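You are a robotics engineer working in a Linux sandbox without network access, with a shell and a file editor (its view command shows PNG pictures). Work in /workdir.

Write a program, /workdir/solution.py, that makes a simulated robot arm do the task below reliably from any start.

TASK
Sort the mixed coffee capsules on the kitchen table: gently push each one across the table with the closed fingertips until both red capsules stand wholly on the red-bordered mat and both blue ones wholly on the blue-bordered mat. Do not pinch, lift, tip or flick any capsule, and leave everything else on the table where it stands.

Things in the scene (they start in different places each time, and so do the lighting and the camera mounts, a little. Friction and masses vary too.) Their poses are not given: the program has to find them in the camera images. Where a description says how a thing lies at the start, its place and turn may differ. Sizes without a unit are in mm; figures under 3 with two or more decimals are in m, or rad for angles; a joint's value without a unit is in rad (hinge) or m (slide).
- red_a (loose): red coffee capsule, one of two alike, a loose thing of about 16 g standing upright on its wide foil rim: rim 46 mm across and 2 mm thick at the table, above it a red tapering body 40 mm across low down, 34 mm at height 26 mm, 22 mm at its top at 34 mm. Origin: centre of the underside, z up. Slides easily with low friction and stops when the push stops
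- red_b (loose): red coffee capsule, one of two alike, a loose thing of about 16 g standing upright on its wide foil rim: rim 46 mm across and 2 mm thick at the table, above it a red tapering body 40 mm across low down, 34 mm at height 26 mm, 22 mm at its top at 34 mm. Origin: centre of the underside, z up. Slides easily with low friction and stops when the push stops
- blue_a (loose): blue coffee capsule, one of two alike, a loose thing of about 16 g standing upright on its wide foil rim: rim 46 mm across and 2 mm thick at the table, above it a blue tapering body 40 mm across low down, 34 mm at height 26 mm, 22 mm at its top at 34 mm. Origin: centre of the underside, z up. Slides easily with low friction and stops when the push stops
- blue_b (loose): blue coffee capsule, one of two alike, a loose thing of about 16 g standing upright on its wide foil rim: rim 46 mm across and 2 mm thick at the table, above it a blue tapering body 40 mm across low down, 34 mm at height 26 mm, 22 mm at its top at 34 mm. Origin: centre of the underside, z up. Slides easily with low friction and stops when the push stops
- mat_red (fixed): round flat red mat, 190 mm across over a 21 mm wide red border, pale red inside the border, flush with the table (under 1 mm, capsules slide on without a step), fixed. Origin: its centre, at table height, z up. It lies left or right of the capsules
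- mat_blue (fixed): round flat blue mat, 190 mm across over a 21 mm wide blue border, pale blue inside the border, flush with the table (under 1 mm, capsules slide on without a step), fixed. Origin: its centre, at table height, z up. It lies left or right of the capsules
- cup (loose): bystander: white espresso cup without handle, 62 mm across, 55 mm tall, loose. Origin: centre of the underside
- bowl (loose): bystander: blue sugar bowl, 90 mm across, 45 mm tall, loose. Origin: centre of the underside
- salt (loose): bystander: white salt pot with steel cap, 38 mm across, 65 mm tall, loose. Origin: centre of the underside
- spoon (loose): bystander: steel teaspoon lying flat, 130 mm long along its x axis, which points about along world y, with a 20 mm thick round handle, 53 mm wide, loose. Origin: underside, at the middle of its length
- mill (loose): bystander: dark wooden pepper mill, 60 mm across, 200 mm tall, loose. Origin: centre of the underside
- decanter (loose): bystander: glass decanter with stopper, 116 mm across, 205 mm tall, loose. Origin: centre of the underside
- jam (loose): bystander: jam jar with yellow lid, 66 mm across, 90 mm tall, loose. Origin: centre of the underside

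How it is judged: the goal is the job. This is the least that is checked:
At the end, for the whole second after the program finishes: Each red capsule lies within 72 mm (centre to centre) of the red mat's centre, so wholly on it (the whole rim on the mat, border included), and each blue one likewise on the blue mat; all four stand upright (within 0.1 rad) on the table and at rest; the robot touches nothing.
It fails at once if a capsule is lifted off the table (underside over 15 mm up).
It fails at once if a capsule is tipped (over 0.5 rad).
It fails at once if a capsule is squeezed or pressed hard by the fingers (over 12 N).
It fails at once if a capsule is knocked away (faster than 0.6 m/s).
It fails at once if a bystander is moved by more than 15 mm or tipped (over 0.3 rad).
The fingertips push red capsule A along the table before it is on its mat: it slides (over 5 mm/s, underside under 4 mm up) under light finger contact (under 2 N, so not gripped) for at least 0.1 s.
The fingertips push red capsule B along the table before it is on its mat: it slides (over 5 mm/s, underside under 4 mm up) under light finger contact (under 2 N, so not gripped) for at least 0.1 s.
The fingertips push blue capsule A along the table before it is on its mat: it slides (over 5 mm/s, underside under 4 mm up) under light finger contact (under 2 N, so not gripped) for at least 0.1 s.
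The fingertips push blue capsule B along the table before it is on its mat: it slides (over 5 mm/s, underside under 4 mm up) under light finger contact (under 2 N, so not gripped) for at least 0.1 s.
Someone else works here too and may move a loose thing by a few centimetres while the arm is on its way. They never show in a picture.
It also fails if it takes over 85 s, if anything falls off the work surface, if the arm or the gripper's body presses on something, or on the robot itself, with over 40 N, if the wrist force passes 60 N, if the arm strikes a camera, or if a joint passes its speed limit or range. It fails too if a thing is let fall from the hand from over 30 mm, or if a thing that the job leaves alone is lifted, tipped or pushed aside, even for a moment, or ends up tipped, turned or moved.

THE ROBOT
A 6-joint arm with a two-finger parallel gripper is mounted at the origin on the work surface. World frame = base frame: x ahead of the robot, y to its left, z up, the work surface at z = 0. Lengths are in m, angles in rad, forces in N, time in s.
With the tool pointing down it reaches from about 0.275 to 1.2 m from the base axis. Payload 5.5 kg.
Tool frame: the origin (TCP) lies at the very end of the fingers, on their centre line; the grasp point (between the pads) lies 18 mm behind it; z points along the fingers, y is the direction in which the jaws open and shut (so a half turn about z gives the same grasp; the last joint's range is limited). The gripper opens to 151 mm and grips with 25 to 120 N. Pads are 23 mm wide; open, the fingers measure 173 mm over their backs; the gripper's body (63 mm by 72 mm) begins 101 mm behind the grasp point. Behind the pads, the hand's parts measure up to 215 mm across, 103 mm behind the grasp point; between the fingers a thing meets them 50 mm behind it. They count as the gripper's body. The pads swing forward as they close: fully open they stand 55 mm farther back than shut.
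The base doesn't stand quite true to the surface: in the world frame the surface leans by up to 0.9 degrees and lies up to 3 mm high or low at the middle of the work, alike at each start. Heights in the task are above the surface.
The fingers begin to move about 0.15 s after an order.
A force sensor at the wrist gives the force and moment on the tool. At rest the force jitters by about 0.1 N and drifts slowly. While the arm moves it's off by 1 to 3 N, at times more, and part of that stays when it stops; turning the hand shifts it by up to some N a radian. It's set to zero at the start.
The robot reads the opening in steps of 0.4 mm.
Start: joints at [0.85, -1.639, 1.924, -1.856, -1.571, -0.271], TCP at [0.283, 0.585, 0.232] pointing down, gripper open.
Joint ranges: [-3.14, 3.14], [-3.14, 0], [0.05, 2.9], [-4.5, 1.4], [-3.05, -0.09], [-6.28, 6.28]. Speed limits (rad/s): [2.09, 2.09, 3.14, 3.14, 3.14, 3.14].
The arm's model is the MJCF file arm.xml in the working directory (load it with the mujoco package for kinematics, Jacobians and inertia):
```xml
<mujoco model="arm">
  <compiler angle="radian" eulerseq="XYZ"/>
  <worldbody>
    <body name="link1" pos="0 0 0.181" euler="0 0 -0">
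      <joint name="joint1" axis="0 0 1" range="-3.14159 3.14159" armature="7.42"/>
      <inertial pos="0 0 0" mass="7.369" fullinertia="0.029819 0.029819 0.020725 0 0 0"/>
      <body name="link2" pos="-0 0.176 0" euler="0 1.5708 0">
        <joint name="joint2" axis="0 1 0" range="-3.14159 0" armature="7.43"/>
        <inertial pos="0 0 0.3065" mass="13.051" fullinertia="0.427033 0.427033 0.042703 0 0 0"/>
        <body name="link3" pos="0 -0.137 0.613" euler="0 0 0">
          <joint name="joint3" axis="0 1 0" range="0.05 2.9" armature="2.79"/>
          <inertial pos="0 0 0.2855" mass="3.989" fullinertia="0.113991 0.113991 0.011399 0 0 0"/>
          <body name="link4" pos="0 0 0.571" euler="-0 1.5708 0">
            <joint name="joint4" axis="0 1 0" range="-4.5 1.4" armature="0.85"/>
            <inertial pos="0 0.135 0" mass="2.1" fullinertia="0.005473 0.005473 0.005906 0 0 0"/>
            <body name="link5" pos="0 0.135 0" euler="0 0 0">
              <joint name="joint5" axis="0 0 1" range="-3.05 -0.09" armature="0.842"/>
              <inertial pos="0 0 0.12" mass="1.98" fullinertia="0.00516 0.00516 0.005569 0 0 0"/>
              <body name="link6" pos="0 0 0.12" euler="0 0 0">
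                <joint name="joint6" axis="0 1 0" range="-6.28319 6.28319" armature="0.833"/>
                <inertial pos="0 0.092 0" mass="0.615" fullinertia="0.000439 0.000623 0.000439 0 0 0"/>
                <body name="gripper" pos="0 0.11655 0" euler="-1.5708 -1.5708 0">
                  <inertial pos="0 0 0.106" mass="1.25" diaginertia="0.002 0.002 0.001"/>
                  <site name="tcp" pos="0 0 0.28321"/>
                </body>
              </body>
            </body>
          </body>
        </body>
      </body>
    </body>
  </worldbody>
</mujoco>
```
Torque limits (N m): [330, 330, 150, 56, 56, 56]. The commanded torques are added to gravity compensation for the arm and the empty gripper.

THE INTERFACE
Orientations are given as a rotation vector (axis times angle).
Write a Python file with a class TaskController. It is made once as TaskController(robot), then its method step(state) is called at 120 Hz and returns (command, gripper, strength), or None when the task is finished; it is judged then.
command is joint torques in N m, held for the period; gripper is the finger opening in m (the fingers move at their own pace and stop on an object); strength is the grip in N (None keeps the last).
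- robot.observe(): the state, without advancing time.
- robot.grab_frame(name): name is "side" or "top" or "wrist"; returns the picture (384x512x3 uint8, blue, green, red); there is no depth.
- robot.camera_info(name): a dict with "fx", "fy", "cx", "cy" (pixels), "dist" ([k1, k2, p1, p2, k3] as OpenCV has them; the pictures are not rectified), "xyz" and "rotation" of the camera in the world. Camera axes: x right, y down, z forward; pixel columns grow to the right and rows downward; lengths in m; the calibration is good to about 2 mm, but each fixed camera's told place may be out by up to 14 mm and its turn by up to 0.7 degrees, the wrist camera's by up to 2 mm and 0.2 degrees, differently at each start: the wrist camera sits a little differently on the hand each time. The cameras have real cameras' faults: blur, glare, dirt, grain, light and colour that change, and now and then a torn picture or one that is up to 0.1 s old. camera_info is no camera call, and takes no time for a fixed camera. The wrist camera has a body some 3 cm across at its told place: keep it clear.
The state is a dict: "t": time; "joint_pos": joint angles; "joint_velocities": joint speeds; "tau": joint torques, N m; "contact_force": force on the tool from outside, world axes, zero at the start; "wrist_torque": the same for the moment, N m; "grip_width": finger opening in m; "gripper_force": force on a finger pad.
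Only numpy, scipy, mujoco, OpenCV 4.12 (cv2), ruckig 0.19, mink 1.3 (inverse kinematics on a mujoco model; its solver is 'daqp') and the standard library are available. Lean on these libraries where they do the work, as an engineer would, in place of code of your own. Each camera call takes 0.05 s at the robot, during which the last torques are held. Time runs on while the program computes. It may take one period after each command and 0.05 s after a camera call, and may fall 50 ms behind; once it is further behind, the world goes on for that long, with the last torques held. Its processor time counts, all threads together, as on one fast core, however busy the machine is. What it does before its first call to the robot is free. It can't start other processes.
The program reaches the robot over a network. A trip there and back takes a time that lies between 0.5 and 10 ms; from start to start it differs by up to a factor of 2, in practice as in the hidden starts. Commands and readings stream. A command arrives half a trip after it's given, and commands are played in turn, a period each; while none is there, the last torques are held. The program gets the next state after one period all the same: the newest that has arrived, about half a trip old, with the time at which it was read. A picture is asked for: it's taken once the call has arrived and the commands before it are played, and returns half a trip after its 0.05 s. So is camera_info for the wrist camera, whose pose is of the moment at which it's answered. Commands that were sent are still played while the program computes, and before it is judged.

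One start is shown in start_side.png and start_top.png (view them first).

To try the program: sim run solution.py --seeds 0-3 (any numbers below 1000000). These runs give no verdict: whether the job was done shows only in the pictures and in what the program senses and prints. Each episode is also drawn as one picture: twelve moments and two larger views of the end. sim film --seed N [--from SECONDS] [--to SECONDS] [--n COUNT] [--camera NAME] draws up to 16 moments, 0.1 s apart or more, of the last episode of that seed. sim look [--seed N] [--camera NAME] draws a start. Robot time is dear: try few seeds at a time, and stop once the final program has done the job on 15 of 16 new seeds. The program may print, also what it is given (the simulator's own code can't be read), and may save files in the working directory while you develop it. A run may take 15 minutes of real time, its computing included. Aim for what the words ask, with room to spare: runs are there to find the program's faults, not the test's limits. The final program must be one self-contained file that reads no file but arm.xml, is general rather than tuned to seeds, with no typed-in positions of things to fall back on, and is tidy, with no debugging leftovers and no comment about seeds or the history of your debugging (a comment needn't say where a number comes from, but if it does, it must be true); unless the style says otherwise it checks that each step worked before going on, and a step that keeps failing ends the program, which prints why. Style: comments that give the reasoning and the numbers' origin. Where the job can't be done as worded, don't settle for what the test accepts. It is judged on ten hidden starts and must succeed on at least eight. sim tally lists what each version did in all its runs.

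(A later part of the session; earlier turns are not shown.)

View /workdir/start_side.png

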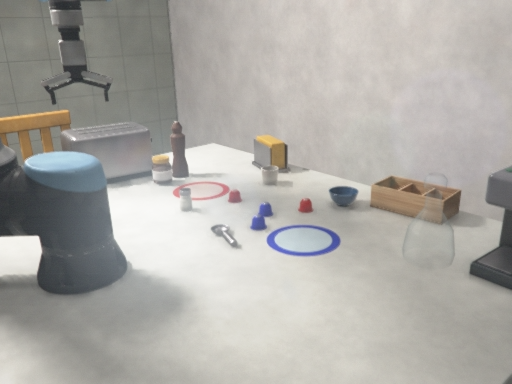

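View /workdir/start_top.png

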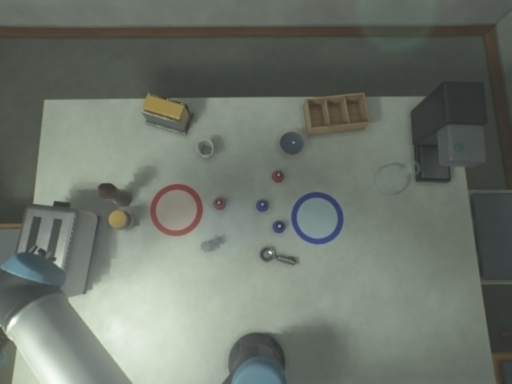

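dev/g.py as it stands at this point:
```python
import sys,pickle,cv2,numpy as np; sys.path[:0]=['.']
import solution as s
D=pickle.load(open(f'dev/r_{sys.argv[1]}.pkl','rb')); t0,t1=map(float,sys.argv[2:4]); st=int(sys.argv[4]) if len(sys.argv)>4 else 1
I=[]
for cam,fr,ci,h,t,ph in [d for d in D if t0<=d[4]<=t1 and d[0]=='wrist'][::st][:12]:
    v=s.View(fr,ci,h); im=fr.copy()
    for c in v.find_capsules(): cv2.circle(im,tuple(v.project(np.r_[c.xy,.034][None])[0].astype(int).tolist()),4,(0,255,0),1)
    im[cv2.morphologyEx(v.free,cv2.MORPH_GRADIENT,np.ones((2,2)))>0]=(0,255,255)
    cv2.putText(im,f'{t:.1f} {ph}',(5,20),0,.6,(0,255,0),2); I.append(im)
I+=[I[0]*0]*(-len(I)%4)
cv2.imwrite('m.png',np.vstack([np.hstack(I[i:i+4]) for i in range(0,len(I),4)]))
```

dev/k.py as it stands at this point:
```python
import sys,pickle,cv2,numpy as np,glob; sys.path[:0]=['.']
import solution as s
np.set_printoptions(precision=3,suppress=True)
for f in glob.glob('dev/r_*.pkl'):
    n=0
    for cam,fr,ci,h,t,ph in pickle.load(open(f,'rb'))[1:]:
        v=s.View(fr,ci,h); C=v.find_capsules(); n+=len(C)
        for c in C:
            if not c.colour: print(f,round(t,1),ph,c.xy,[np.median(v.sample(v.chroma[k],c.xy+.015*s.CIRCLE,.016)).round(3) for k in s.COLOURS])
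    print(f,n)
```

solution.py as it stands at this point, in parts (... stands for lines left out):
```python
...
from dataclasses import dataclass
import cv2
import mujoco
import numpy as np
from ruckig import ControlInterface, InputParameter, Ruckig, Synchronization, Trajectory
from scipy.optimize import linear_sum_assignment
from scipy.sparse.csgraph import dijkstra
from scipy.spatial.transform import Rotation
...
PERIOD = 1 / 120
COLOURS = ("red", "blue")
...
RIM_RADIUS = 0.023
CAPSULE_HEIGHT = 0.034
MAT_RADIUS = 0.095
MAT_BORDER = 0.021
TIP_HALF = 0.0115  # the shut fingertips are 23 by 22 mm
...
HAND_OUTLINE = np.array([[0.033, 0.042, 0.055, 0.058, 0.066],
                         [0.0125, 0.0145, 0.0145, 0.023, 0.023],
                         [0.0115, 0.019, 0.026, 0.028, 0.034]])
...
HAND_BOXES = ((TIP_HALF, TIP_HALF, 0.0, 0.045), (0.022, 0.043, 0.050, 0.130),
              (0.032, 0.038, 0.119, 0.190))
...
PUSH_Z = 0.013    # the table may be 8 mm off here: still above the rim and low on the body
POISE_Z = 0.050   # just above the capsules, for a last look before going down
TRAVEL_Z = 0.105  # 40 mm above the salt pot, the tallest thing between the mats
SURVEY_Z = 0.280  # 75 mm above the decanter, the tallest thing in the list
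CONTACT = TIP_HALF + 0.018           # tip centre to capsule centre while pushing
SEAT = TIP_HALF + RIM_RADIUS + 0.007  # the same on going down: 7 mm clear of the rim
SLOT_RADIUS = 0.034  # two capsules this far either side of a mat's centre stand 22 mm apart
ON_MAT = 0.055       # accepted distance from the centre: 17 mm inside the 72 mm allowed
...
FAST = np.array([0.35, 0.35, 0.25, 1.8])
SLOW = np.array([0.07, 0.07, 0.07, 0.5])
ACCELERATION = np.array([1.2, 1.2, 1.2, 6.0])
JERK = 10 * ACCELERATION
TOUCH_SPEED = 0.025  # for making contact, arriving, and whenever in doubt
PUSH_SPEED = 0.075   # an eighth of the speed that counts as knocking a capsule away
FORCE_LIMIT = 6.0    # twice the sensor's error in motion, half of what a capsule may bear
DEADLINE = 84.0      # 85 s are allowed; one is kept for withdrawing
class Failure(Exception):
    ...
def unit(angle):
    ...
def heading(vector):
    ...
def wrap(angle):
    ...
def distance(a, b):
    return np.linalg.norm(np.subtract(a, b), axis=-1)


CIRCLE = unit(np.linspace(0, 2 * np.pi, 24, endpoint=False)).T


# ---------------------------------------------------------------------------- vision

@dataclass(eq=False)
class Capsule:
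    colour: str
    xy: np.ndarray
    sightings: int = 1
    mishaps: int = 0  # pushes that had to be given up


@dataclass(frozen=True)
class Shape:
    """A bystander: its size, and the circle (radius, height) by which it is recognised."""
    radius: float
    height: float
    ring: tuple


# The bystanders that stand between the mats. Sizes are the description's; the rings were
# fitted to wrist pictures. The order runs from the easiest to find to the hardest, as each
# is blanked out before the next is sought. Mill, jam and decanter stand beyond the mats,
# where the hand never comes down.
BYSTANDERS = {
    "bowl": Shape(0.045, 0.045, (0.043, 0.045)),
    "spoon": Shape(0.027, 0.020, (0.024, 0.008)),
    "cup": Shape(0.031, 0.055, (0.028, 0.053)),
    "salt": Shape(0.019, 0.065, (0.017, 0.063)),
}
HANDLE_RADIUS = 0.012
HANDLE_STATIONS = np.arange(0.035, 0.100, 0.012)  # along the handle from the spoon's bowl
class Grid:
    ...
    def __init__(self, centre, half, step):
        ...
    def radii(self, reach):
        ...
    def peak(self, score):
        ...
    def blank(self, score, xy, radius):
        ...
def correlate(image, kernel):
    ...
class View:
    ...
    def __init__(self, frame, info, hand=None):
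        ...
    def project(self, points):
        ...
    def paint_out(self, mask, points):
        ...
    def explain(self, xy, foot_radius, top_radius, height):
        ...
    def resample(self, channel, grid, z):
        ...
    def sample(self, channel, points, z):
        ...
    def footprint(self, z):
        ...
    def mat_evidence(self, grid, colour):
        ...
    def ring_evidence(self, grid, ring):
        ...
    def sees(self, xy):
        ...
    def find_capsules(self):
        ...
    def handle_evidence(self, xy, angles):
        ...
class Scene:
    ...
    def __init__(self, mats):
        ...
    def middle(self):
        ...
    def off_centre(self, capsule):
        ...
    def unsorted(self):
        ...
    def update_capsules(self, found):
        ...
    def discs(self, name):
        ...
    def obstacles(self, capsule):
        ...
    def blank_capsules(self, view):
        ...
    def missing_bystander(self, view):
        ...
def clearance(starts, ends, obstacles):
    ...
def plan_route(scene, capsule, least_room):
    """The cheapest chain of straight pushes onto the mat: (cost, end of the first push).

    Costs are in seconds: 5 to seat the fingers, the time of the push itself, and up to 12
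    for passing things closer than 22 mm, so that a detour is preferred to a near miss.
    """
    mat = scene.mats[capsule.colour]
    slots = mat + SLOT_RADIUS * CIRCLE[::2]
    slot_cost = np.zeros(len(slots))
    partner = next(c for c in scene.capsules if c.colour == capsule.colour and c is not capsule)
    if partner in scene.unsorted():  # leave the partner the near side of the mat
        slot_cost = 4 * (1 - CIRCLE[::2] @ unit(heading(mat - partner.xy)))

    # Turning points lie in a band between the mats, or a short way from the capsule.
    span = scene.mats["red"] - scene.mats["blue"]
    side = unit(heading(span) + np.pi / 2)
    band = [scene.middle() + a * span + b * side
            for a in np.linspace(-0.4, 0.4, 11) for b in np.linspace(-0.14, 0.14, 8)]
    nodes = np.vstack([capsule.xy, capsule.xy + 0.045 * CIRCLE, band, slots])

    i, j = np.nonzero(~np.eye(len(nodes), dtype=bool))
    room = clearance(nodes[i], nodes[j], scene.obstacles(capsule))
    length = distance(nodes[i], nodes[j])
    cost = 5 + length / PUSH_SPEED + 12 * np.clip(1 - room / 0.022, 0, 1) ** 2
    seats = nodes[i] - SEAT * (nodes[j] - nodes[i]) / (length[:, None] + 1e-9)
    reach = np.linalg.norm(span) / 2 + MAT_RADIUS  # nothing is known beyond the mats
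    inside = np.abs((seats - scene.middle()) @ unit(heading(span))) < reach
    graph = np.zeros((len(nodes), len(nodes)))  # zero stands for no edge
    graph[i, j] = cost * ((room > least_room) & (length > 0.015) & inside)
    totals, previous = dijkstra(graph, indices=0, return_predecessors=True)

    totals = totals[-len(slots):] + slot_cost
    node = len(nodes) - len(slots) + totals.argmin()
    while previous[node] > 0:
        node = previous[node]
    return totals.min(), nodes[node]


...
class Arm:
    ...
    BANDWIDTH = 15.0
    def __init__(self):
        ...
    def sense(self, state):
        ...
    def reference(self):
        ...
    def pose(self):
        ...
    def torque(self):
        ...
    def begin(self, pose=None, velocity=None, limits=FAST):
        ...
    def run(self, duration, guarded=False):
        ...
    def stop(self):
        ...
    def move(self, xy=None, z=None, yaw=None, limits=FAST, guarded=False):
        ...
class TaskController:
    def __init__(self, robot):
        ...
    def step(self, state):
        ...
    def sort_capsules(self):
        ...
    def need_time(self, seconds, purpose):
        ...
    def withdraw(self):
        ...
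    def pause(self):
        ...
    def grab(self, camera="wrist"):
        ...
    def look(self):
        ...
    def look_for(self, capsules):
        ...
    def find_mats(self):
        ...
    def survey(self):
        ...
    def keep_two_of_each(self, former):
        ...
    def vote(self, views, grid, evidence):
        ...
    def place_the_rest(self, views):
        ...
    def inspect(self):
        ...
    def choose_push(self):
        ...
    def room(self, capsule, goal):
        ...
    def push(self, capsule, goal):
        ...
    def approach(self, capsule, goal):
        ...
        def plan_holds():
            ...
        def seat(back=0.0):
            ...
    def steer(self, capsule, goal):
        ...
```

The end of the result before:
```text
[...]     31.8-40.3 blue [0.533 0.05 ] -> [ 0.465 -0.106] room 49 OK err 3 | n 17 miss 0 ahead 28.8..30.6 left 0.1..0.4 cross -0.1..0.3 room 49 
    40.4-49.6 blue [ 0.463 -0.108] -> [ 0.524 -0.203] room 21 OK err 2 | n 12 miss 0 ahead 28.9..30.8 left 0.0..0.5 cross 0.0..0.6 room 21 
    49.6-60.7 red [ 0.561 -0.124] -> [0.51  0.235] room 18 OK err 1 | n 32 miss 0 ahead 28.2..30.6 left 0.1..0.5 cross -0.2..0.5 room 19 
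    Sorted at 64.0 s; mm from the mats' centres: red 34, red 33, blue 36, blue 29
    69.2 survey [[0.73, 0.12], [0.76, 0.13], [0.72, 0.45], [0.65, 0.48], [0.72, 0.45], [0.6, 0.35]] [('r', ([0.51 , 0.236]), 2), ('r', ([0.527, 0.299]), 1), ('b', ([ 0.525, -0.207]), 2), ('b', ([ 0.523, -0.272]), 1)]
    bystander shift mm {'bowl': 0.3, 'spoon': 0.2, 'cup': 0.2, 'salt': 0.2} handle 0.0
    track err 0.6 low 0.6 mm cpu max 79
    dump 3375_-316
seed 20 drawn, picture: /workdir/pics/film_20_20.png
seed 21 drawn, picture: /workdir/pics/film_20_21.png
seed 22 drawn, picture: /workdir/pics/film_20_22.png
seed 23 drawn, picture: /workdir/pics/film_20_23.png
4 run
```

```bash
cd /workdir; python - <<'E'
s=open('solution.py').read()
sp='''    "spoon": Shape(0.027, 0.020, (0.024, 0.008)),\n'''; cu='''    "cup": Shape(0.031, 0.055, (0.028, 0.053)),\n'''
s=s.replace(sp+cu,cu+sp).replace("closer than 22 mm","closer than 18 mm").replace("room / 0.022","room / 0.018")
open('solution.py','w').write(s)
E
cat > dev/v.py <<'E'
import sys,pickle,cv2,numpy as np,glob; sys.path[:0]=['.']
import solution as s
np.set_printoptions(precision=3,suppress=True)
for f in glob.glob('dev/r_*.pkl'):
    D=pickle.load(open(f,'rb')); vs=[s.View(d[1],d[2],d[3]) for d in D[1:6]]; sc=s.Scene({})
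    for v in vs: sc.capsules+=sc.update_capsules(v.find_capsules())[1]
    for v in vs: sc.blank_capsules(v)
    g=s.Grid(np.array([.51,0]),(.34,.28),.0015)
    for n,sh in s.BYSTANDERS.items():
        E=[v.ring_evidence(g,sh.ring) for v in vs]; m=sum(a for a,b in E)/(sum(b for a,b in E)+.5); b,p=g.peak(m); g.blank(m,p,.04); print(n,p,'%.2f/%.2f'%(b,m.max()),end='  ')
        for v in vs: v.explain(p,sh.radius+.003,sh.radius+.003,sh.height)
        sc.bystanders[n]=p
    print()
    # does the single-view check raise false alarms, and does it notice a 30 mm move?
    L=[d for d in D[6:] if d[5]=='look']; fa=0; hit={n:0 for n in s.BYSTANDERS}; sc.capsules=[]; B=dict(sc.bystanders)
    for d in L:
        v=s.View(d[1],d[2],d[3]); sc.bystanders=B; fa+=sc.missing_bystander(v) is not None
        for n in B:
            sc.bystanders={n:B[n]+(.021,.021)}; hit[n]+=sc.missing_bystander(v) is not None
    print('  looks',len(L),'false alarms',fa,'noticed',hit)
E
python dev/v.py; sed -i 's/range(300)/range(150)/' dev/p.py; python dev/p.py; cat solution.py
```

```text
bowl [ 0.728 -0.117] 0.71/0.36  cup [0.757 0.108] 0.70/0.38  spoon [ 0.323 -0.091] 0.71/0.51  salt [0.373 0.141] 0.53/0.38  
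  looks 17 false alarms 0 noticed {'bowl': 1, 'cup': 2, 'spoon': 0, 'salt': 0}
bowl [ 0.717 -0.275] 0.59/0.35  cup [0.767 0.104] 0.73/0.41  spoon [ 0.367 -0.043] 0.70/0.53  salt [0.378 0.142] 0.60/0.44  
  looks 14 false alarms 0 noticed {'bowl': 3, 'cup': 1, 'spoon': 5, 'salt': 1}
bowl [ 0.78  -0.087] 0.72/0.44  cup [0.757 0.083] 0.73/0.47  spoon [ 0.337 -0.052] 0.66/0.54  salt [0.359 0.113] 0.58/0.37  
  looks 21 false alarms 0 noticed {'bowl': 2, 'cup': 4, 'spoon': 5, 'salt': 3}
bowl [0.74  0.141] 0.74/0.39  cup [ 0.772 -0.16 ] 0.69/0.40  spoon [ 0.348 -0.123] 0.75/0.50  salt [0.378 0.074] 0.62/0.37  
  looks 20 false alarms 0 noticed {'bowl': 3, 'cup': 2, 'spoon': 3, 'salt': 3}
stuck 0.0 legs [ 0  0  0  0 90 45 14  1] T [50.95424794 59.64636085 66.2147135  67.71295669] room [ 6.28131947  6.99639357 12.31757314 16.82088177]
"""Sort four coffee capsules onto two mats by pushing them with the closed fingertips.

The top camera finds the mats, the wrist camera surveys what stands between them, and a
graph search picks straight pushes that keep capsule and hand clear of everything else.
Each push is steered by the wrist camera, and both mats are inspected at the end.

Lengths are in m and angles in rad. The hand always points down; its pose is
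(x, y, z, yaw), yaw being the heading of the tool's x axis. Capsules are pushed along that
axis: there the two fingertips form one flat face, and the wrist camera looks at it.
"""
from dataclasses import dataclass

import cv2
import mujoco
import numpy as np
from ruckig import ControlInterface, InputParameter, Ruckig, Synchronization, Trajectory
from scipy.optimize import linear_sum_assignment
from scipy.sparse.csgraph import dijkstra
from scipy.spatial.transform import Rotation

cv2.setNumThreads(1)  # processor time counts over all threads, so more would gain nothing

PERIOD = 1 / 120
COLOURS = ("red", "blue")

# Sizes from the task description.
RIM_RADIUS = 0.023
CAPSULE_HEIGHT = 0.034
MAT_RADIUS = 0.095
MAT_BORDER = 0.021
TIP_HALF = 0.0115  # the shut fingertips are 23 by 22 mm

# Outline of the shut hand, measured in close-ups from the side camera. Rows: height above
# the tips, half size along the tool's x axis, half size along its y axis.
HAND_OUTLINE = np.array([[0.033, 0.042, 0.055, 0.058, 0.066],
                         [0.0125, 0.0145, 0.0145, 0.023, 0.023],
                         [0.0115, 0.019, 0.026, 0.028, 0.034]])

# Boxes that cover the hand in wrist pictures (half size in x, in y, from, to behind the
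# tips): fingertips, finger links, body.
HAND_BOXES = ((TIP_HALF, TIP_HALF, 0.0, 0.045), (0.022, 0.043, 0.050, 0.130),
              (0.032, 0.038, 0.119, 0.190))

# Heights of the fingertips.
PUSH_Z = 0.013    # the table may be 8 mm off here: still above the rim and low on the body
POISE_Z = 0.050   # just above the capsules, for a last look before going down
TRAVEL_Z = 0.105  # 40 mm above the salt pot, the tallest thing between the mats
SURVEY_Z = 0.280  # 75 mm above the decanter, the tallest thing in the list

CONTACT = TIP_HALF + 0.018           # tip centre to capsule centre while pushing
SEAT = TIP_HALF + RIM_RADIUS + 0.007  # the same on going down: 7 mm clear of the rim
SLOT_RADIUS = 0.034  # two capsules this far either side of a mat's centre stand 22 mm apart
ON_MAT = 0.055       # accepted distance from the centre: 17 mm inside the 72 mm allowed

# Limits for x, y, z and yaw. Joint 6 turns at the yaw rate plus the base's rate, which is
# below 0.9 rad/s at these speeds, so it stays under its 3.14 rad/s.
FAST = np.array([0.35, 0.35, 0.25, 1.8])
SLOW = np.array([0.07, 0.07, 0.07, 0.5])
ACCELERATION = np.array([1.2, 1.2, 1.2, 6.0])
JERK = 10 * ACCELERATION
TOUCH_SPEED = 0.025  # for making contact, arriving, and whenever in doubt
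PUSH_SPEED = 0.075   # an eighth of the speed that counts as knocking a capsule away
FORCE_LIMIT = 6.0    # twice the sensor's error in motion, half of what a capsule may bear
DEADLINE = 84.0      # 85 s are allowed; one is kept for withdrawing


class Failure(Exception):
    """The job cannot go on; the message says why."""


def unit(angle):
    return np.array([np.cos(angle), np.sin(angle)])


def heading(vector):
    return np.arctan2(vector[1], vector[0])


def wrap(angle):
    return (angle + np.pi) % (2 * np.pi) - np.pi


def distance(a, b):
    return np.linalg.norm(np.subtract(a, b), axis=-1)


CIRCLE = unit(np.linspace(0, 2 * np.pi, 24, endpoint=False)).T


# ---------------------------------------------------------------------------- vision

@dataclass(eq=False)
class Capsule:
    colour: str
    xy: np.ndarray
    sightings: int = 1
    mishaps: int = 0  # pushes that had to be given up


@dataclass(frozen=True)
class Shape:
    """A bystander: its size, and the circle (radius, height) by which it is recognised."""
    radius: float
    height: float
    ring: tuple


# The bystanders that stand between the mats. Sizes are the description's; the rings were
# fitted to wrist pictures. The order runs from the easiest to find to the hardest, as each
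# is blanked out before the next is sought. Mill, jam and decanter stand beyond the mats,
# where the hand never comes down.
BYSTANDERS = {
    "bowl": Shape(0.045, 0.045, (0.043, 0.045)),
    "cup": Shape(0.031, 0.055, (0.028, 0.053)),
    "spoon": Shape(0.027, 0.020, (0.024, 0.008)),
    "salt": Shape(0.019, 0.065, (0.017, 0.063)),
}
HANDLE_RADIUS = 0.012
HANDLE_STATIONS = np.arange(0.035, 0.100, 0.012)  # along the handle from the spoon's bowl


class Grid:
    """A level raster in the world: columns run along x and rows along y."""

    def __init__(self, centre, half, step):
        count = np.ceil(np.broadcast_to(half, 2) / step).astype(int)
        self.origin = centre - count * step
        self.size = tuple(int(n) for n in 2 * count + 1)
        self.step = float(step)

    def radii(self, reach):
        """Distance from the middle, and direction, of each cell of a filter kernel."""
        n = int(np.ceil(reach / self.step))
        y, x = np.mgrid[-n:n + 1, -n:n + 1].astype(np.float32)
        return np.hypot(x, y) * self.step, np.arctan2(y, x)

    def peak(self, score):
        """The highest score and its place, refined by a parabola along each axis."""
        _, best, _, (col, row) = cv2.minMaxLoc(score)
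        cell = np.array([col, row], float)
        for axis, (line, i) in enumerate(((score[row], col), (score[:, col], row))):
            if 0 < i < len(line) - 1:
                bend = line[i - 1] - 2 * line[i] + line[i + 1]
                if bend < 0:
                    cell[axis] += 0.5 * (line[i - 1] - line[i + 1]) / bend
        return best, self.origin + cell * self.step

    def blank(self, score, xy, radius):
        cell = np.round((xy - self.origin) / self.step).astype(int)
        cv2.circle(score, tuple(map(int, cell)), int(radius / self.step), 0, -1)


def correlate(image, kernel):
    return cv2.filter2D(image, -1, kernel, borderType=cv2.BORDER_CONSTANT)


class View:
    """One undistorted picture, with the means to resample it onto level planes."""

    def __init__(self, frame, info, hand=None):
        matrix = np.array([[info["fx"], 0, info["cx"]], [0, info["fy"], info["cy"]], [0, 0, 1]])
        self.eye = np.array(info["xyz"])
        turn = Rotation.from_rotvec(info["rotation"]).as_matrix()
        self.projection = matrix @ turn.T @ np.c_[np.eye(3), -self.eye]
        image = cv2.undistort(frame, matrix, np.array(info["dist"])).astype(np.float32)

        # Most of any picture is bare table, so dividing by the median colour takes out
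        # exposure and tint. Logarithms and ratios then take out the shadows.
        image /= np.median(image[::8, ::8].reshape(-1, 3), axis=0) + 1
        blue, green, red = cv2.split(image)
        total = blue + green + red + 0.15
        # Pure red or blue only: the second term cancels orange wood and the greenish bowl.
        self.chroma = {"red": (red - green - np.abs(green - blue)) / total,
                       "blue": (blue - green - np.abs(green - red)) / total}
        self.shade = cv2.log(total)
        self.green = green  # dark on the bodies of both colours, bright on their top disc

        self.free = np.zeros(frame.shape[:2], np.float32)  # 1 where the scene can be seen
        self.free[2:-2, 2:-2] = 1
        if hand is not None:
            position, axes = hand
            for x, y, start, end in HAND_BOXES:
                corners = [(i, j, -k) for i in (-x, x) for j in (-y, y) for k in (start, end)]
                self.paint_out(self.free, position + np.array(corners) @ axes.T)
        self.unexplained = self.free.copy()  # the same, less the things already found

    def project(self, points):
        pixels = points @ self.projection[:, :3].T + self.projection[:, 3]
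        return pixels[:, :2] / pixels[:, 2:]

    def paint_out(self, mask, points):
        cv2.fillConvexPoly(mask, cv2.convexHull(np.round(self.project(points)).astype(np.int32)), 0)

    def explain(self, xy, foot_radius, top_radius, height):
        """Blank out a thing, so that its edges are not taken for those of another."""
        self.paint_out(self.unexplained, np.vstack(
            [np.c_[xy + r * CIRCLE, np.full(len(CIRCLE), z)]
             for r, z in ((foot_radius, 0.0), (top_radius, height))]))

    def resample(self, channel, grid, z):
        plane = np.array([[grid.step, 0, grid.origin[0]], [0, grid.step, grid.origin[1]],
                          [0, 0, z], [0, 0, 1]])
        return cv2.warpPerspective(channel, self.projection @ plane, grid.size,
                                   flags=cv2.INTER_LINEAR | cv2.WARP_INVERSE_MAP)

    def sample(self, channel, points, z):
        pixels = self.project(np.c_[points, np.full(len(points), z)]).astype(np.float32)
        return cv2.remap(channel, pixels[None], None, cv2.INTER_LINEAR)[0]

    def footprint(self, z):
        """Centre and half size of a box round the upper picture, where the hand is not."""
        rows, cols = self.free.shape
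        pixels = np.array([[0, 0, 1], [cols, 0, 1], [0, 0.7 * rows, 1], [cols, 0.7 * rows, 1]])
        rays = pixels @ np.linalg.inv(self.projection[:, :3]).T
        points = self.eye[:2] + rays[:, :2] * (z - self.eye[2]) / rays[:, 2:]
        return (points.max(0) + points.min(0)) / 2, np.ptp(points, axis=0) / 2

    def mat_evidence(self, grid, colour):
        """Per place: colour on a mat's border less that beside it, and the share in view."""
        free = self.resample(self.free, grid, 0.0)
        coloured = np.clip(self.resample(self.chroma[colour], grid, 0.0) / 0.15, 0, 1) * free
        radius, _ = grid.radii(MAT_RADIUS + MAT_BORDER / 2)
        off_middle = np.abs(radius - (MAT_RADIUS - MAT_BORDER / 2)) / MAT_BORDER
        kernel = (np.cos(np.pi * off_middle) * (off_middle < 1)).astype(np.float32)
        border = np.maximum(kernel, 0)
        return correlate(coloured, kernel / border.sum()), correlate(free, border / border.sum())

    def ring_evidence(self, grid, ring):
        """Per place: how well edges follow a circle round it, and the share in view.

        Only the direction of an edge counts, not its sign or strength, because white and
        steel things may be lighter or darker than the table, and only by a little.
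        """
        ring_radius, z = ring
        free = cv2.erode(self.resample(self.unexplained, grid, z), np.ones((3, 3)))
        shade = cv2.GaussianBlur(self.resample(self.shade, grid, z), (0, 0), 0.8)
        gx, gy = cv2.Sobel(shade, -1, 1, 0, scale=1 / 8), cv2.Sobel(shade, -1, 0, 1, scale=1 / 8)
        weight = free / (gx * gx + gy * gy + 0.012 ** 2)  # steps under 1.2 % a cell are grain
        radius, angle = grid.radii(ring_radius + 3 * grid.step)
        band = np.exp(-0.5 * ((radius - ring_radius) / (0.9 * grid.step)) ** 2)
        band /= band.sum()
        along = (correlate((gx * gx - gy * gy) * weight, band * np.cos(2 * angle))
                 + correlate(2 * gx * gy * weight, band * np.sin(2 * angle)))
        return along, correlate(free, band)

    def sees(self, xy):
        """Whether the top disc of a capsule standing at xy would be in view."""
        return self.sample(self.free, xy + 0.007 * CIRCLE, CAPSULE_HEIGHT).min() > 0.5

    def find_capsules(self):
        """The capsules in view; the colour is None where it cannot be told.

        Each has a bright disc in a dark ring on its top. That stays distinct where the
        body merges with a mat's border, and it lies at a known height.
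        """
        centre, half = self.footprint(CAPSULE_HEIGHT)
        grid = Grid(centre, half, self.eye[2] / 300)  # about one cell per pixel
        # Normalised correlation in a round window. In wrist pictures the disc ends at a
        # radius of 6.3 mm and the ring at 10 mm.
        radius, _ = grid.radii(0.010)
        window = np.clip((0.010 - radius) / grid.step + 0.5, 0, 1)
        window /= window.sum()
        template = np.clip((0.0063 - radius) / 0.003, -0.5, 0.5)
        template -= (template * window).sum()
        template /= np.sqrt((template ** 2 * window).sum())
        image = self.resample(self.green, grid, CAPSULE_HEIGHT)
        variance = correlate(image * image, window) - correlate(image, window) ** 2
        score = correlate(image, template * window) / np.sqrt(np.abs(variance) + 0.03 ** 2)
        score *= self.resample(self.free, grid, CAPSULE_HEIGHT)
        found = []
        for _ in range(16):
            best, xy = grid.peak(score)
            if best < 0.72:  # most capsules score over 0.9
                break
            grid.blank(score, xy, 0.015)
            if not self.sees(xy):
                continue
            # The body shows its colour on most of a circle at half height, unless glare
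            # or dirt on the lens washes it out.
            body = xy + 0.015 * CIRCLE
            body = body[self.sample(self.free, body, 0.016) > 0.9]
            if len(body) >= len(CIRCLE) / 2:
                colours = [colour for colour in COLOURS
                           if np.mean(self.sample(self.chroma[colour], body, 0.016) > 0.05) > 0.6]
                found.append(Capsule(colours[0] if colours else None, xy))
        return found

    def handle_evidence(self, xy, angles):
        """Per direction from the spoon's bowl: the contrast across a handle lying there."""
        along, across = np.meshgrid(np.linspace(0.045, 0.095, 8), np.linspace(-0.010, 0.010, 11))
        points = xy + (unit(angles).T[:, None] * along.reshape(-1, 1)
                       + unit(angles + np.pi / 2).T[:, None] * across.reshape(-1, 1))
        shade, free = (self.sample(channel, points.reshape(-1, 2), 0.010).reshape(-1, 11, 8)
                       for channel in (self.shade, self.unexplained))
        usable = (free[:, 1:] > 0.99) & (free[:, :-1] > 0.99)
        # Averaging lengthwise first keeps only the edges that run the handle's way.
< truncated lines 306-535 >
...torque()
            strain += 0.5 * (self.force - before - strain)
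            if guarded and np.linalg.norm(strain) > FORCE_LIMIT:
                return False
        return True

    def stop(self):
        self.begin(velocity=np.zeros(4))
        yield from self.run(self.trajectory.duration)

    def move(self, xy=None, z=None, yaw=None, limits=FAST, guarded=False):
        """Go to a pose; what is not given stays. Return False if stopped by force."""
        pose = self.pose
        if xy is not None:
            pose[:2] = xy
        if z is not None:
            pose[2] = z
        if yaw is not None:
            # The short way round, unless joint 6 (base angle less yaw) would near its end.
            pose[3] += wrap(yaw - pose[3])
            if abs(pose[3]) > 4.5:
                pose[3] = wrap(pose[3])
        self.begin(pose, limits=limits)
        if not (yield from self.run(self.trajectory.duration, guarded)):
            return False
        if distance(self.position, pose[:3]) > 0.01:
            raise Failure("the arm does not follow its path")
        return True


# -------------------------------------------------------------------------- the task

class TaskController:
    def __init__(self, robot):
        self.robot = robot
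        self.arm = Arm()
        self.scene = None
        self.job = self.sort_capsules()

    def step(self, state):
        self.arm.sense(state)
        try:
            return next(self.job), 0.0, 25.0  # fingers shut throughout, at the least grip
        except StopIteration:
            return None
        except Failure as failure:
            print(f"Stopped at {self.arm.time:.1f} s: {failure}")
            self.job = self.withdraw()
            return self.step(state)

    def sort_capsules(self):
        yield from self.arm.move(z=SURVEY_Z + 0.01)  # the tips advance as the fingers shut
        yield from self.find_mats()
        yield from self.survey()
        if self.arm.grip_width > 0.003:
            raise Failure("the fingers did not shut")
        while True:
            if not self.scene.unsorted():
                if (yield from self.inspect()):
                    break
                continue
            capsule, goal = yield from self.choose_push()
            if not (yield from self.push(capsule, goal)):
                capsule.mishaps += 1
                if capsule.mishaps > 4:
                    raise Failure(f"five tries to push a {capsule.colour} capsule failed")
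        offsets = ", ".join(f"{c.colour} {1000 * self.scene.off_centre(c):.0f}"
                            for c in self.scene.capsules)
        print(f"Sorted at {self.arm.time:.1f} s; mm from the mats' centres: {offsets}")

    def need_time(self, seconds, purpose):
        """Refuse to begin what cannot be finished; the durations given are upper estimates."""
        if self.arm.time + seconds > DEADLINE:
            raise Failure(f"there is no time for {purpose}")

    def withdraw(self):
        """Leave the table without touching anything."""
        yield from self.arm.stop()
        pose = self.arm.pose
        self.arm.begin(np.r_[pose[:2], max(pose[2], TRAVEL_Z), pose[3]])
        yield from self.arm.run(self.arm.trajectory.duration)

    # Looking

    def pause(self):
        """Serve the arm between pieces of computing, so its torques are never held long."""
        yield from self.arm.run(0.05)

    def grab(self, camera="wrist"):
        frame = self.robot.grab_frame(camera)
        info = self.robot.camera_info(camera)
        self.arm.sense(self.robot.observe())
        hand = (self.arm.position, self.arm.axes) if camera == "wrist" else None
        return View(frame, info, hand)

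    def look(self):
        """Take a wrist picture at rest; return it and the known capsules seen in it."""
        yield from self.arm.run(0.11)  # a picture may be 0.1 s old
        view = self.grab()
        seen, _ = self.scene.update_capsules(view.find_capsules())
        yield from self.pause()
        return view, seen

    def look_for(self, capsules):
        """Look until all these capsules are seen, as a single picture may be spoilt."""
        wanted = set(capsules)
        for _ in range(3):
            view, seen = yield from self.look()
            wanted -= set(seen)
            if not wanted:
                return view
        return None

    def find_mats(self):
        """Place the mats with the top camera: good to 2 cm, enough to aim the survey."""
        for _ in range(5):
            view = self.grab("top")
            grid = Grid(*view.footprint(0.0), 0.006)
            peaks = {colour: grid.peak(view.mat_evidence(grid, colour)[0]) for colour in COLOURS}
            yield from self.pause()
            if all(score > 0.35 for score, _ in peaks.values()):  # a mat scores about 0.75
                self.scene = Scene({colour: xy for colour, (_, xy) in peaks.items()})
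                return
        raise Failure("the top camera does not show both mats")

    def survey(self):
        """Find everything afresh from a row of wrist pictures taken from mat to mat."""
        for attempt in range(3):
            self.need_time(9.0, "another survey")
            yield from self.arm.move(z=max(self.arm.pose[2], SURVEY_Z))
            # The camera looks to the left of the hand, so the row is set to the right. It
            # shifts on each attempt, to get different glare and different blind spots.
            stations = [self.scene.middle() + (0.045 + 0.03 * attempt, y - 0.02 * attempt)
                        for y in np.linspace(0.17, -0.27, 5)]
            if self.arm.pose[1] < self.scene.middle()[1]:
                stations.reverse()
            former, self.scene.capsules, views = self.scene.capsules, [], []
            for xy in stations:
                yield from self.arm.move(xy, SURVEY_Z, np.pi / 2)
                yield from self.arm.run(0.11)
                views.append(self.grab())
                self.scene.capsules += self.scene.update_capsules(views[-1].find_capsules())[1]
                yield from self.pause()
            if self.keep_two_of_each(former) and (yield from self.place_the_rest(views)):
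                return
        raise Failure("the survey does not show the mats, four capsules and the bystanders")

    def keep_two_of_each(self, former):
        """Keep the capsules seen most often, and carry over their record of mishaps."""
        kept = []
        for colour in COLOURS:
            found = [c for c in self.scene.capsules if c.colour == colour]
            kept += sorted(found, key=lambda c: -c.sightings)[:2]
        for capsule in kept:
            capsule.mishaps = max((c.mishaps for c in former
                                   if distance(c.xy, capsule.xy) < RIM_RADIUS), default=0)
        self.scene.capsules = kept
        return len(kept) == 4

    def vote(self, views, grid, evidence):
        """The place best supported by all views together, and its score.

        A shadow can pass for a thing's top in one view, but only the top itself stays in
        one place at that height. The 0.5 marks down places that were barely in view.
        """
        total, share = 0.0, 0.5
        for view in views:
            score, seen = evidence(view)
            total, share = total + score, share + seen
            yield from self.arm.run(0.02)
        return grid.peak(total / share)

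    def place_the_rest(self, views):
        scene = self.scene
        for colour in COLOURS:
            grid = Grid(scene.mats[colour], MAT_RADIUS + 0.05, 0.003)
            score, xy = yield from self.vote(views, grid, lambda v: v.mat_evidence(grid, colour))
            if score < 0.4:  # a mat scores about 0.7
                return False
            scene.mats[colour] = xy
        for view in views:
            scene.blank_capsules(view)
        grid = Grid(scene.middle(), (0.34, 0.28), 0.0015)
        for name, shape in BYSTANDERS.items():
            score, xy = yield from self.vote(views, grid,
                                             lambda v: v.ring_evidence(grid, shape.ring))
            if score < 0.38:  # the faintest, the salt pot, scores about 0.55
                return False
            scene.bystanders[name] = xy
            if name == "spoon":
                angles = np.linspace(-np.pi, np.pi, 120, endpoint=False)
                scene.handle = angles[sum(v.handle_evidence(xy, angles) for v in views).argmax()]
            for view in views:
                for x, y, radius, height in scene.discs(name):
                    view.explain(np.array([x, y]), radius + 0.003, radius + 0.003, height)
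        return True

    def inspect(self):
        """Look at both mats again, as someone may have moved a capsule meanwhile."""
        scene, arm = self.scene, self.arm
        self.need_time(4.5, "the last look at the mats")
        for colour in sorted(COLOURS, key=lambda c: distance(scene.mats[c], arm.pose[:2])):
            # From 70 mm short of the centre, the hand hides none of the mat.
            yield from arm.move(scene.mats[colour] - 0.07 * unit(arm.pose[3]), SURVEY_Z)
            if not (yield from self.look_for(c for c in scene.capsules if c.colour == colour)):
                yield from self.survey()
                break
        return not scene.unsorted()

    # Pushing

    def choose_push(self):
        """The first push of the capsule that is easiest to bring home.

        Each capsule that leaves makes room for the harder ones. Narrow gaps are
        considered only when no capsule has a way with 5 mm to spare.
        """
        for least_room in (0.005, 0.001):
            options = []
            for capsule in self.scene.unsorted():
                cost, goal = plan_route(self.scene, capsule, least_room)
                cost += distance(capsule.xy, self.arm.pose[:2]) / FAST[0] + capsule.mishaps
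                options.append((cost, capsule, goal))
                yield from self.pause()
            cost, capsule, goal = min(options, key=lambda option: option[0])
            if np.isfinite(cost):
                self.need_time(6.5 + distance(capsule.xy, goal) / PUSH_SPEED, "another push")
                return capsule, goal
        raise Failure("no capsule can be pushed without touching something else")

    def room(self, capsule, goal):
        return clearance(capsule.xy[None], goal[None], self.scene.obstacles(capsule))[0]

    def push(self, capsule, goal):
        """Push a capsule straight to the goal. Return whether it is seen to be there."""
        arm = self.arm
        if not (yield from self.approach(capsule, goal)):
            return False
        unhindered = ((yield from arm.move(z=PUSH_Z, limits=SLOW, guarded=True))
                      and (yield from self.steer(capsule, goal)))
        if unhindered:  # back off, or the rising finger would rub on the capsule
            yield from arm.move(arm.pose[:2] - (SEAT - CONTACT) * unit(arm.pose[3]))
        yield from arm.move(z=TRAVEL_Z)
        if not (yield from self.look_for([capsule])):
            yield from self.survey()
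            return False
        return distance(capsule.xy, goal) < 0.015

    def approach(self, capsule, goal):
        """Bring the tips over the seat behind the capsule, checking that the plan holds."""
        arm = self.arm
        planned, room = capsule.xy, self.room(capsule, goal)

        def plan_holds():
            return (distance(capsule.xy, planned) < 0.010
                    and self.room(capsule, goal) > min(room - 0.004, 0.010))

        def seat(back=0.0):
            yaw = heading(goal - capsule.xy)
            return {"xy": capsule.xy - (SEAT + back) * unit(yaw), "yaw": yaw}

        # From a little further back the camera sees the seat as well as the way ahead.
        yield from arm.move(z=TRAVEL_Z + 0.015, **seat(0.025))
        for _ in range(2):
            view = yield from self.look_for([capsule])
            if view and not self.scene.missing_bystander(view):
                break
        else:
            yield from self.survey()
            return False
        if not plan_holds():
            return False
        yield from arm.move(z=TRAVEL_Z - 0.015, **seat())
        if ((yield from arm.move(z=POISE_Z, guarded=True))
                and (yield from self.look_for([capsule])) and plan_holds()):
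            yield from arm.move(**seat())
            return True
        yield from arm.move(z=TRAVEL_Z)
        return False

    def steer(self, capsule, goal):
        """Push along the line to the goal, watching the capsule some six times a second.

        A round thing moves along the normal of the flat face that pushes it. So the face
        is turned to aim back at the line, and slid sideways to stay centred on the
        capsule. The capsule moves with the hand, so a picture's age hardly matters.
        If the capsule is not at the fingertips, or its way has been blocked, the hand
        slows down, and stops if three pictures in a row say so.
        Return False if the hand met force, and so should only go straight up.
        """
        arm = self.arm
        start, course = capsule.xy, arm.pose[3]
        along, across = unit(course), unit(course + np.pi / 2)
        arm.begin(velocity=np.r_[TOUCH_SPEED * along, 0, 0])
        unhindered = yield from arm.run((SEAT - CONTACT) / TOUCH_SPEED, guarded=True)
        doubts = 0
        while unhindered and doubts < 3:
            yaw = arm.pose[3]
            ahead, left = unit(yaw), unit(yaw + np.pi / 2)
            view = self.grab()
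            capsule.xy = arm.position[:2] + CONTACT * ahead
            seen, _ = self.scene.update_capsules(view.find_capsules())
            offset = capsule.xy - arm.position[:2]
            remaining = (goal - arm.position[:2]) @ along - CONTACT
            if remaining < 0.002:
                break
            trusted = (capsule in seen and abs(offset @ left) < 0.008
                       and abs(offset @ ahead - CONTACT) < 0.010)
            blocked = remaining > 0.015 and self.room(capsule, goal) < -0.003
            doubts = 0 if trusted and not blocked else doubts + 1
            turn = slide = 0.0
            if trusted:
                # Aim at the line 60 mm on. Gains of 2.5/s suit the 0.17 s between pictures.
                aim = course - np.clip((capsule.xy - start) @ across / 0.06, -0.25, 0.25)
                turn = 2.5 * (aim - yaw)
                # Up to 2.5 mm of offset may be the camera's own error, and is left alone.
                excess = offset @ left - np.clip(offset @ left, -0.0025, 0.0025)
                slide = 2.5 * excess - turn * CONTACT
            speed = TOUCH_SPEED if doubts else np.clip(2.5 * remaining, TOUCH_SPEED, PUSH_SPEED)
            arm.begin(velocity=np.r_[speed * ahead + slide * left, 0, turn])
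            unhindered = yield from arm.run(0.11, guarded=True)
        yield from arm.stop()
        return unhindered
```

```bash
cd /workdir; python - <<'E'
s=open('solution.py').read()
def rep(a,b):
    global s
    assert s.count(a)==1,a
    s=s.replace(a,b)
rep("""        grid = Grid(scene.middle(), (0.34, 0.28), 0.0015)
""","""        # Search as far as the mats' outer edges, and 0.34 m before and behind their middle.
        half_width = distance(scene.mats["red"], scene.middle()) + MAT_RADIUS
        grid = Grid(scene.middle(), (0.34, half_width), 0.0015)
""")
rep("Refuse to begin what cannot be finished; the durations given are upper estimates.","Refuse to begin a step that, at its usual duration, would end too late.")
rep("""CONTACT = TIP_HALF + 0.018           # tip""","""CONTACT = TIP_HALF + 0.018            # tip""")
rep("""        # exposure and tint. Logarithms and ratios then take out the shadows.""","""        # exposure and tint. Logarithms and ratios keep contrasts the same inside shadows.""")
open('solution.py','w').write(s)
E
sed -i 's/(.34,.28)/(.34,.37)/' dev/v.py; python dev/v.py; python dev/g.py 3215_-225 0 9
```

View /workdir/m.png

```text
bowl [ 0.728 -0.117] 0.71/0.36  cup [0.757 0.108] 0.70/0.39  spoon [ 0.323 -0.091] 0.71/0.51  salt [0.373 0.141] 0.53/0.36  
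  looks 17 false alarms 0 noticed {'bowl': 1, 'cup': 2, 'spoon': 0, 'salt': 0}
bowl [ 0.717 -0.273] 0.62/0.45  cup [0.767 0.104] 0.73/0.43  spoon [ 0.367 -0.043] 0.70/0.53  salt [0.378 0.142] 0.60/0.44  
  looks 14 false alarms 0 noticed {'bowl': 3, 'cup': 1, 'spoon': 5, 'salt': 1}
bowl [ 0.78  -0.087] 0.72/0.44  cup [0.757 0.083] 0.73/0.47  spoon [ 0.337 -0.052] 0.66/0.54  salt [0.359 0.113] 0.58/0.39  
  looks 21 false alarms 0 noticed {'bowl': 2, 'cup': 4, 'spoon': 5, 'salt': 3}
bowl [0.74  0.141] 0.74/0.34  cup [ 0.772 -0.16 ] 0.69/0.37  spoon [ 0.348 -0.123] 0.75/0.50  salt [0.378 0.074] 0.62/0.34  
  looks 20 false alarms 0 noticed {'bowl': 3, 'cup': 2, 'spoon': 3, 'salt': 3}
```

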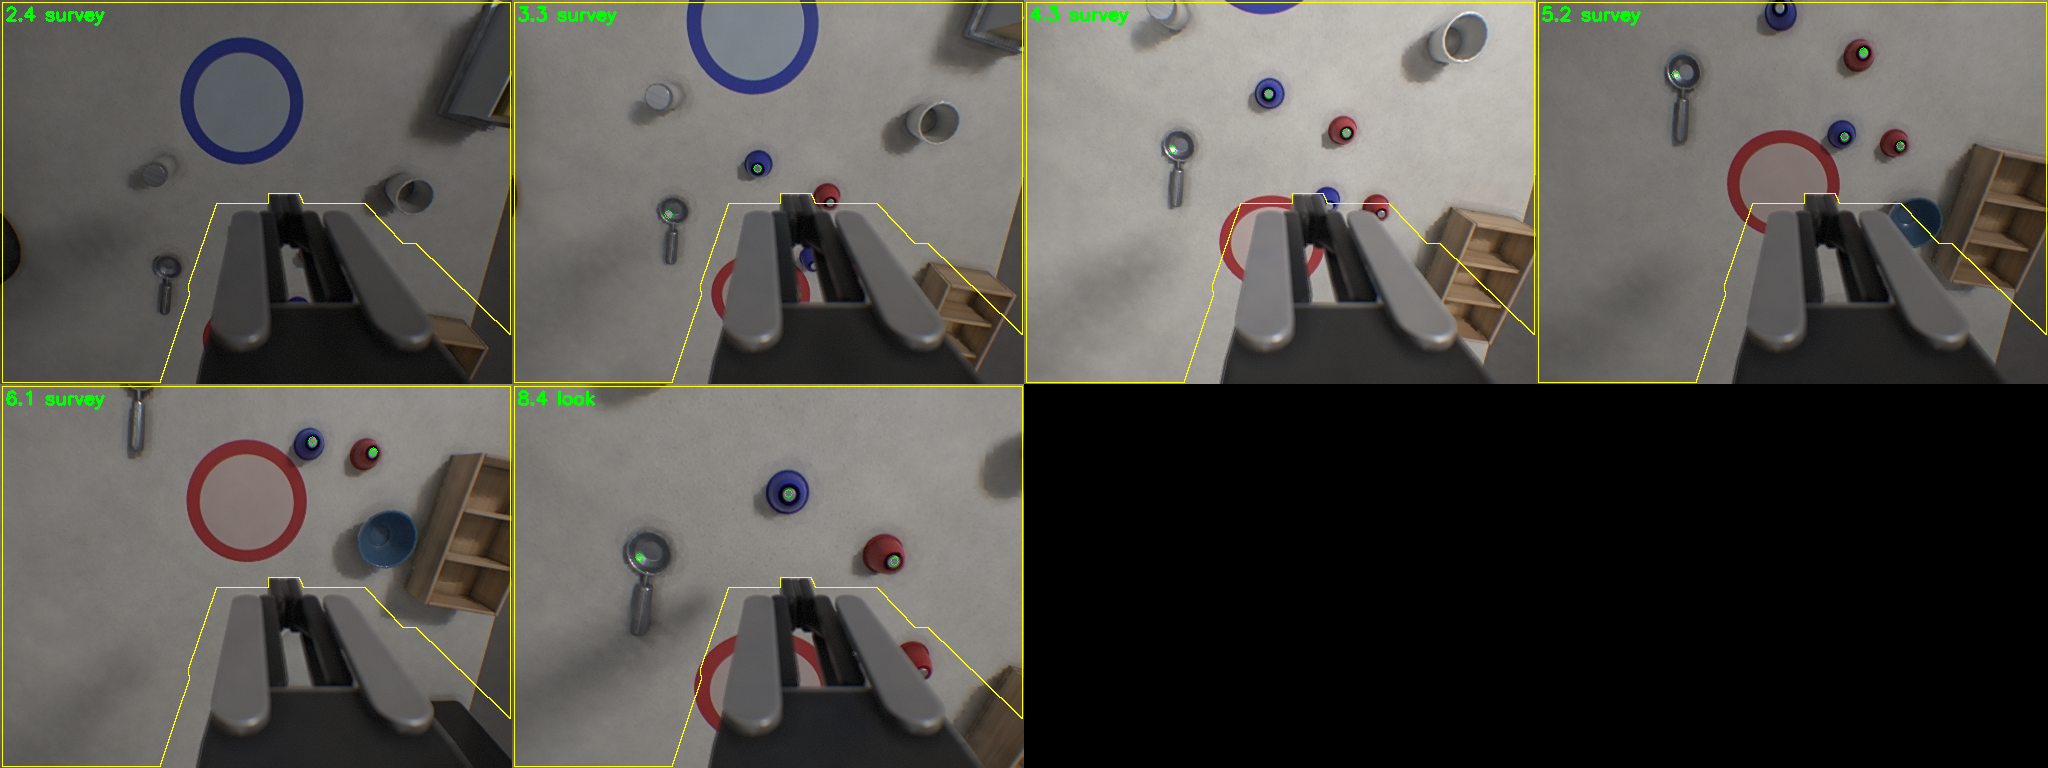

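```bash
cd /workdir; python - <<'E'
s=open('solution.py').read()
def rep(a,b):
    global s
    assert s.count(a)==1,a
    s=s.replace(a,b)
rep("np.linspace(0.17, -0.27, 5)","np.linspace(0.17, -0.33, 6)")
rep("y - 0.02 * attempt","y + 0.025 * attempt")
rep("""    # Turning points lie in a band between the mats, or a short way from the capsule.
""","""    # Turning points lie in a band between the mats, or a short way from the capsule but
    # hardly further out than it is: the furniture along the table's edge is not mapped.
""")
rep("""    nodes = np.vstack([capsule.xy, capsule.xy + 0.045 * CIRCLE, band, slots])
""","""    hops = capsule.xy + 0.045 * CIRCLE
    outmost = max(0.14, abs((capsule.xy - scene.middle()) @ side) + 0.02)
    hops = hops[np.abs((hops - scene.middle()) @ side) < outmost]
    nodes = np.vstack([capsule.xy, hops, band, slots])
""")
open('solution.py','w').write(s)
E
sed -i 's/range(150)/range(300)/' dev/p.py; python dev/p.py; python -m pyflakes solution.py; awk 'length>100' solution.py
```

```text
stuck 0.0 legs [  0   0   0   0 180  90  28   2] T [50.95525856 59.62299139 66.77348423 71.89015618] room [ 6.16284661  7.29564344 11.61395282 15.91699043]
```

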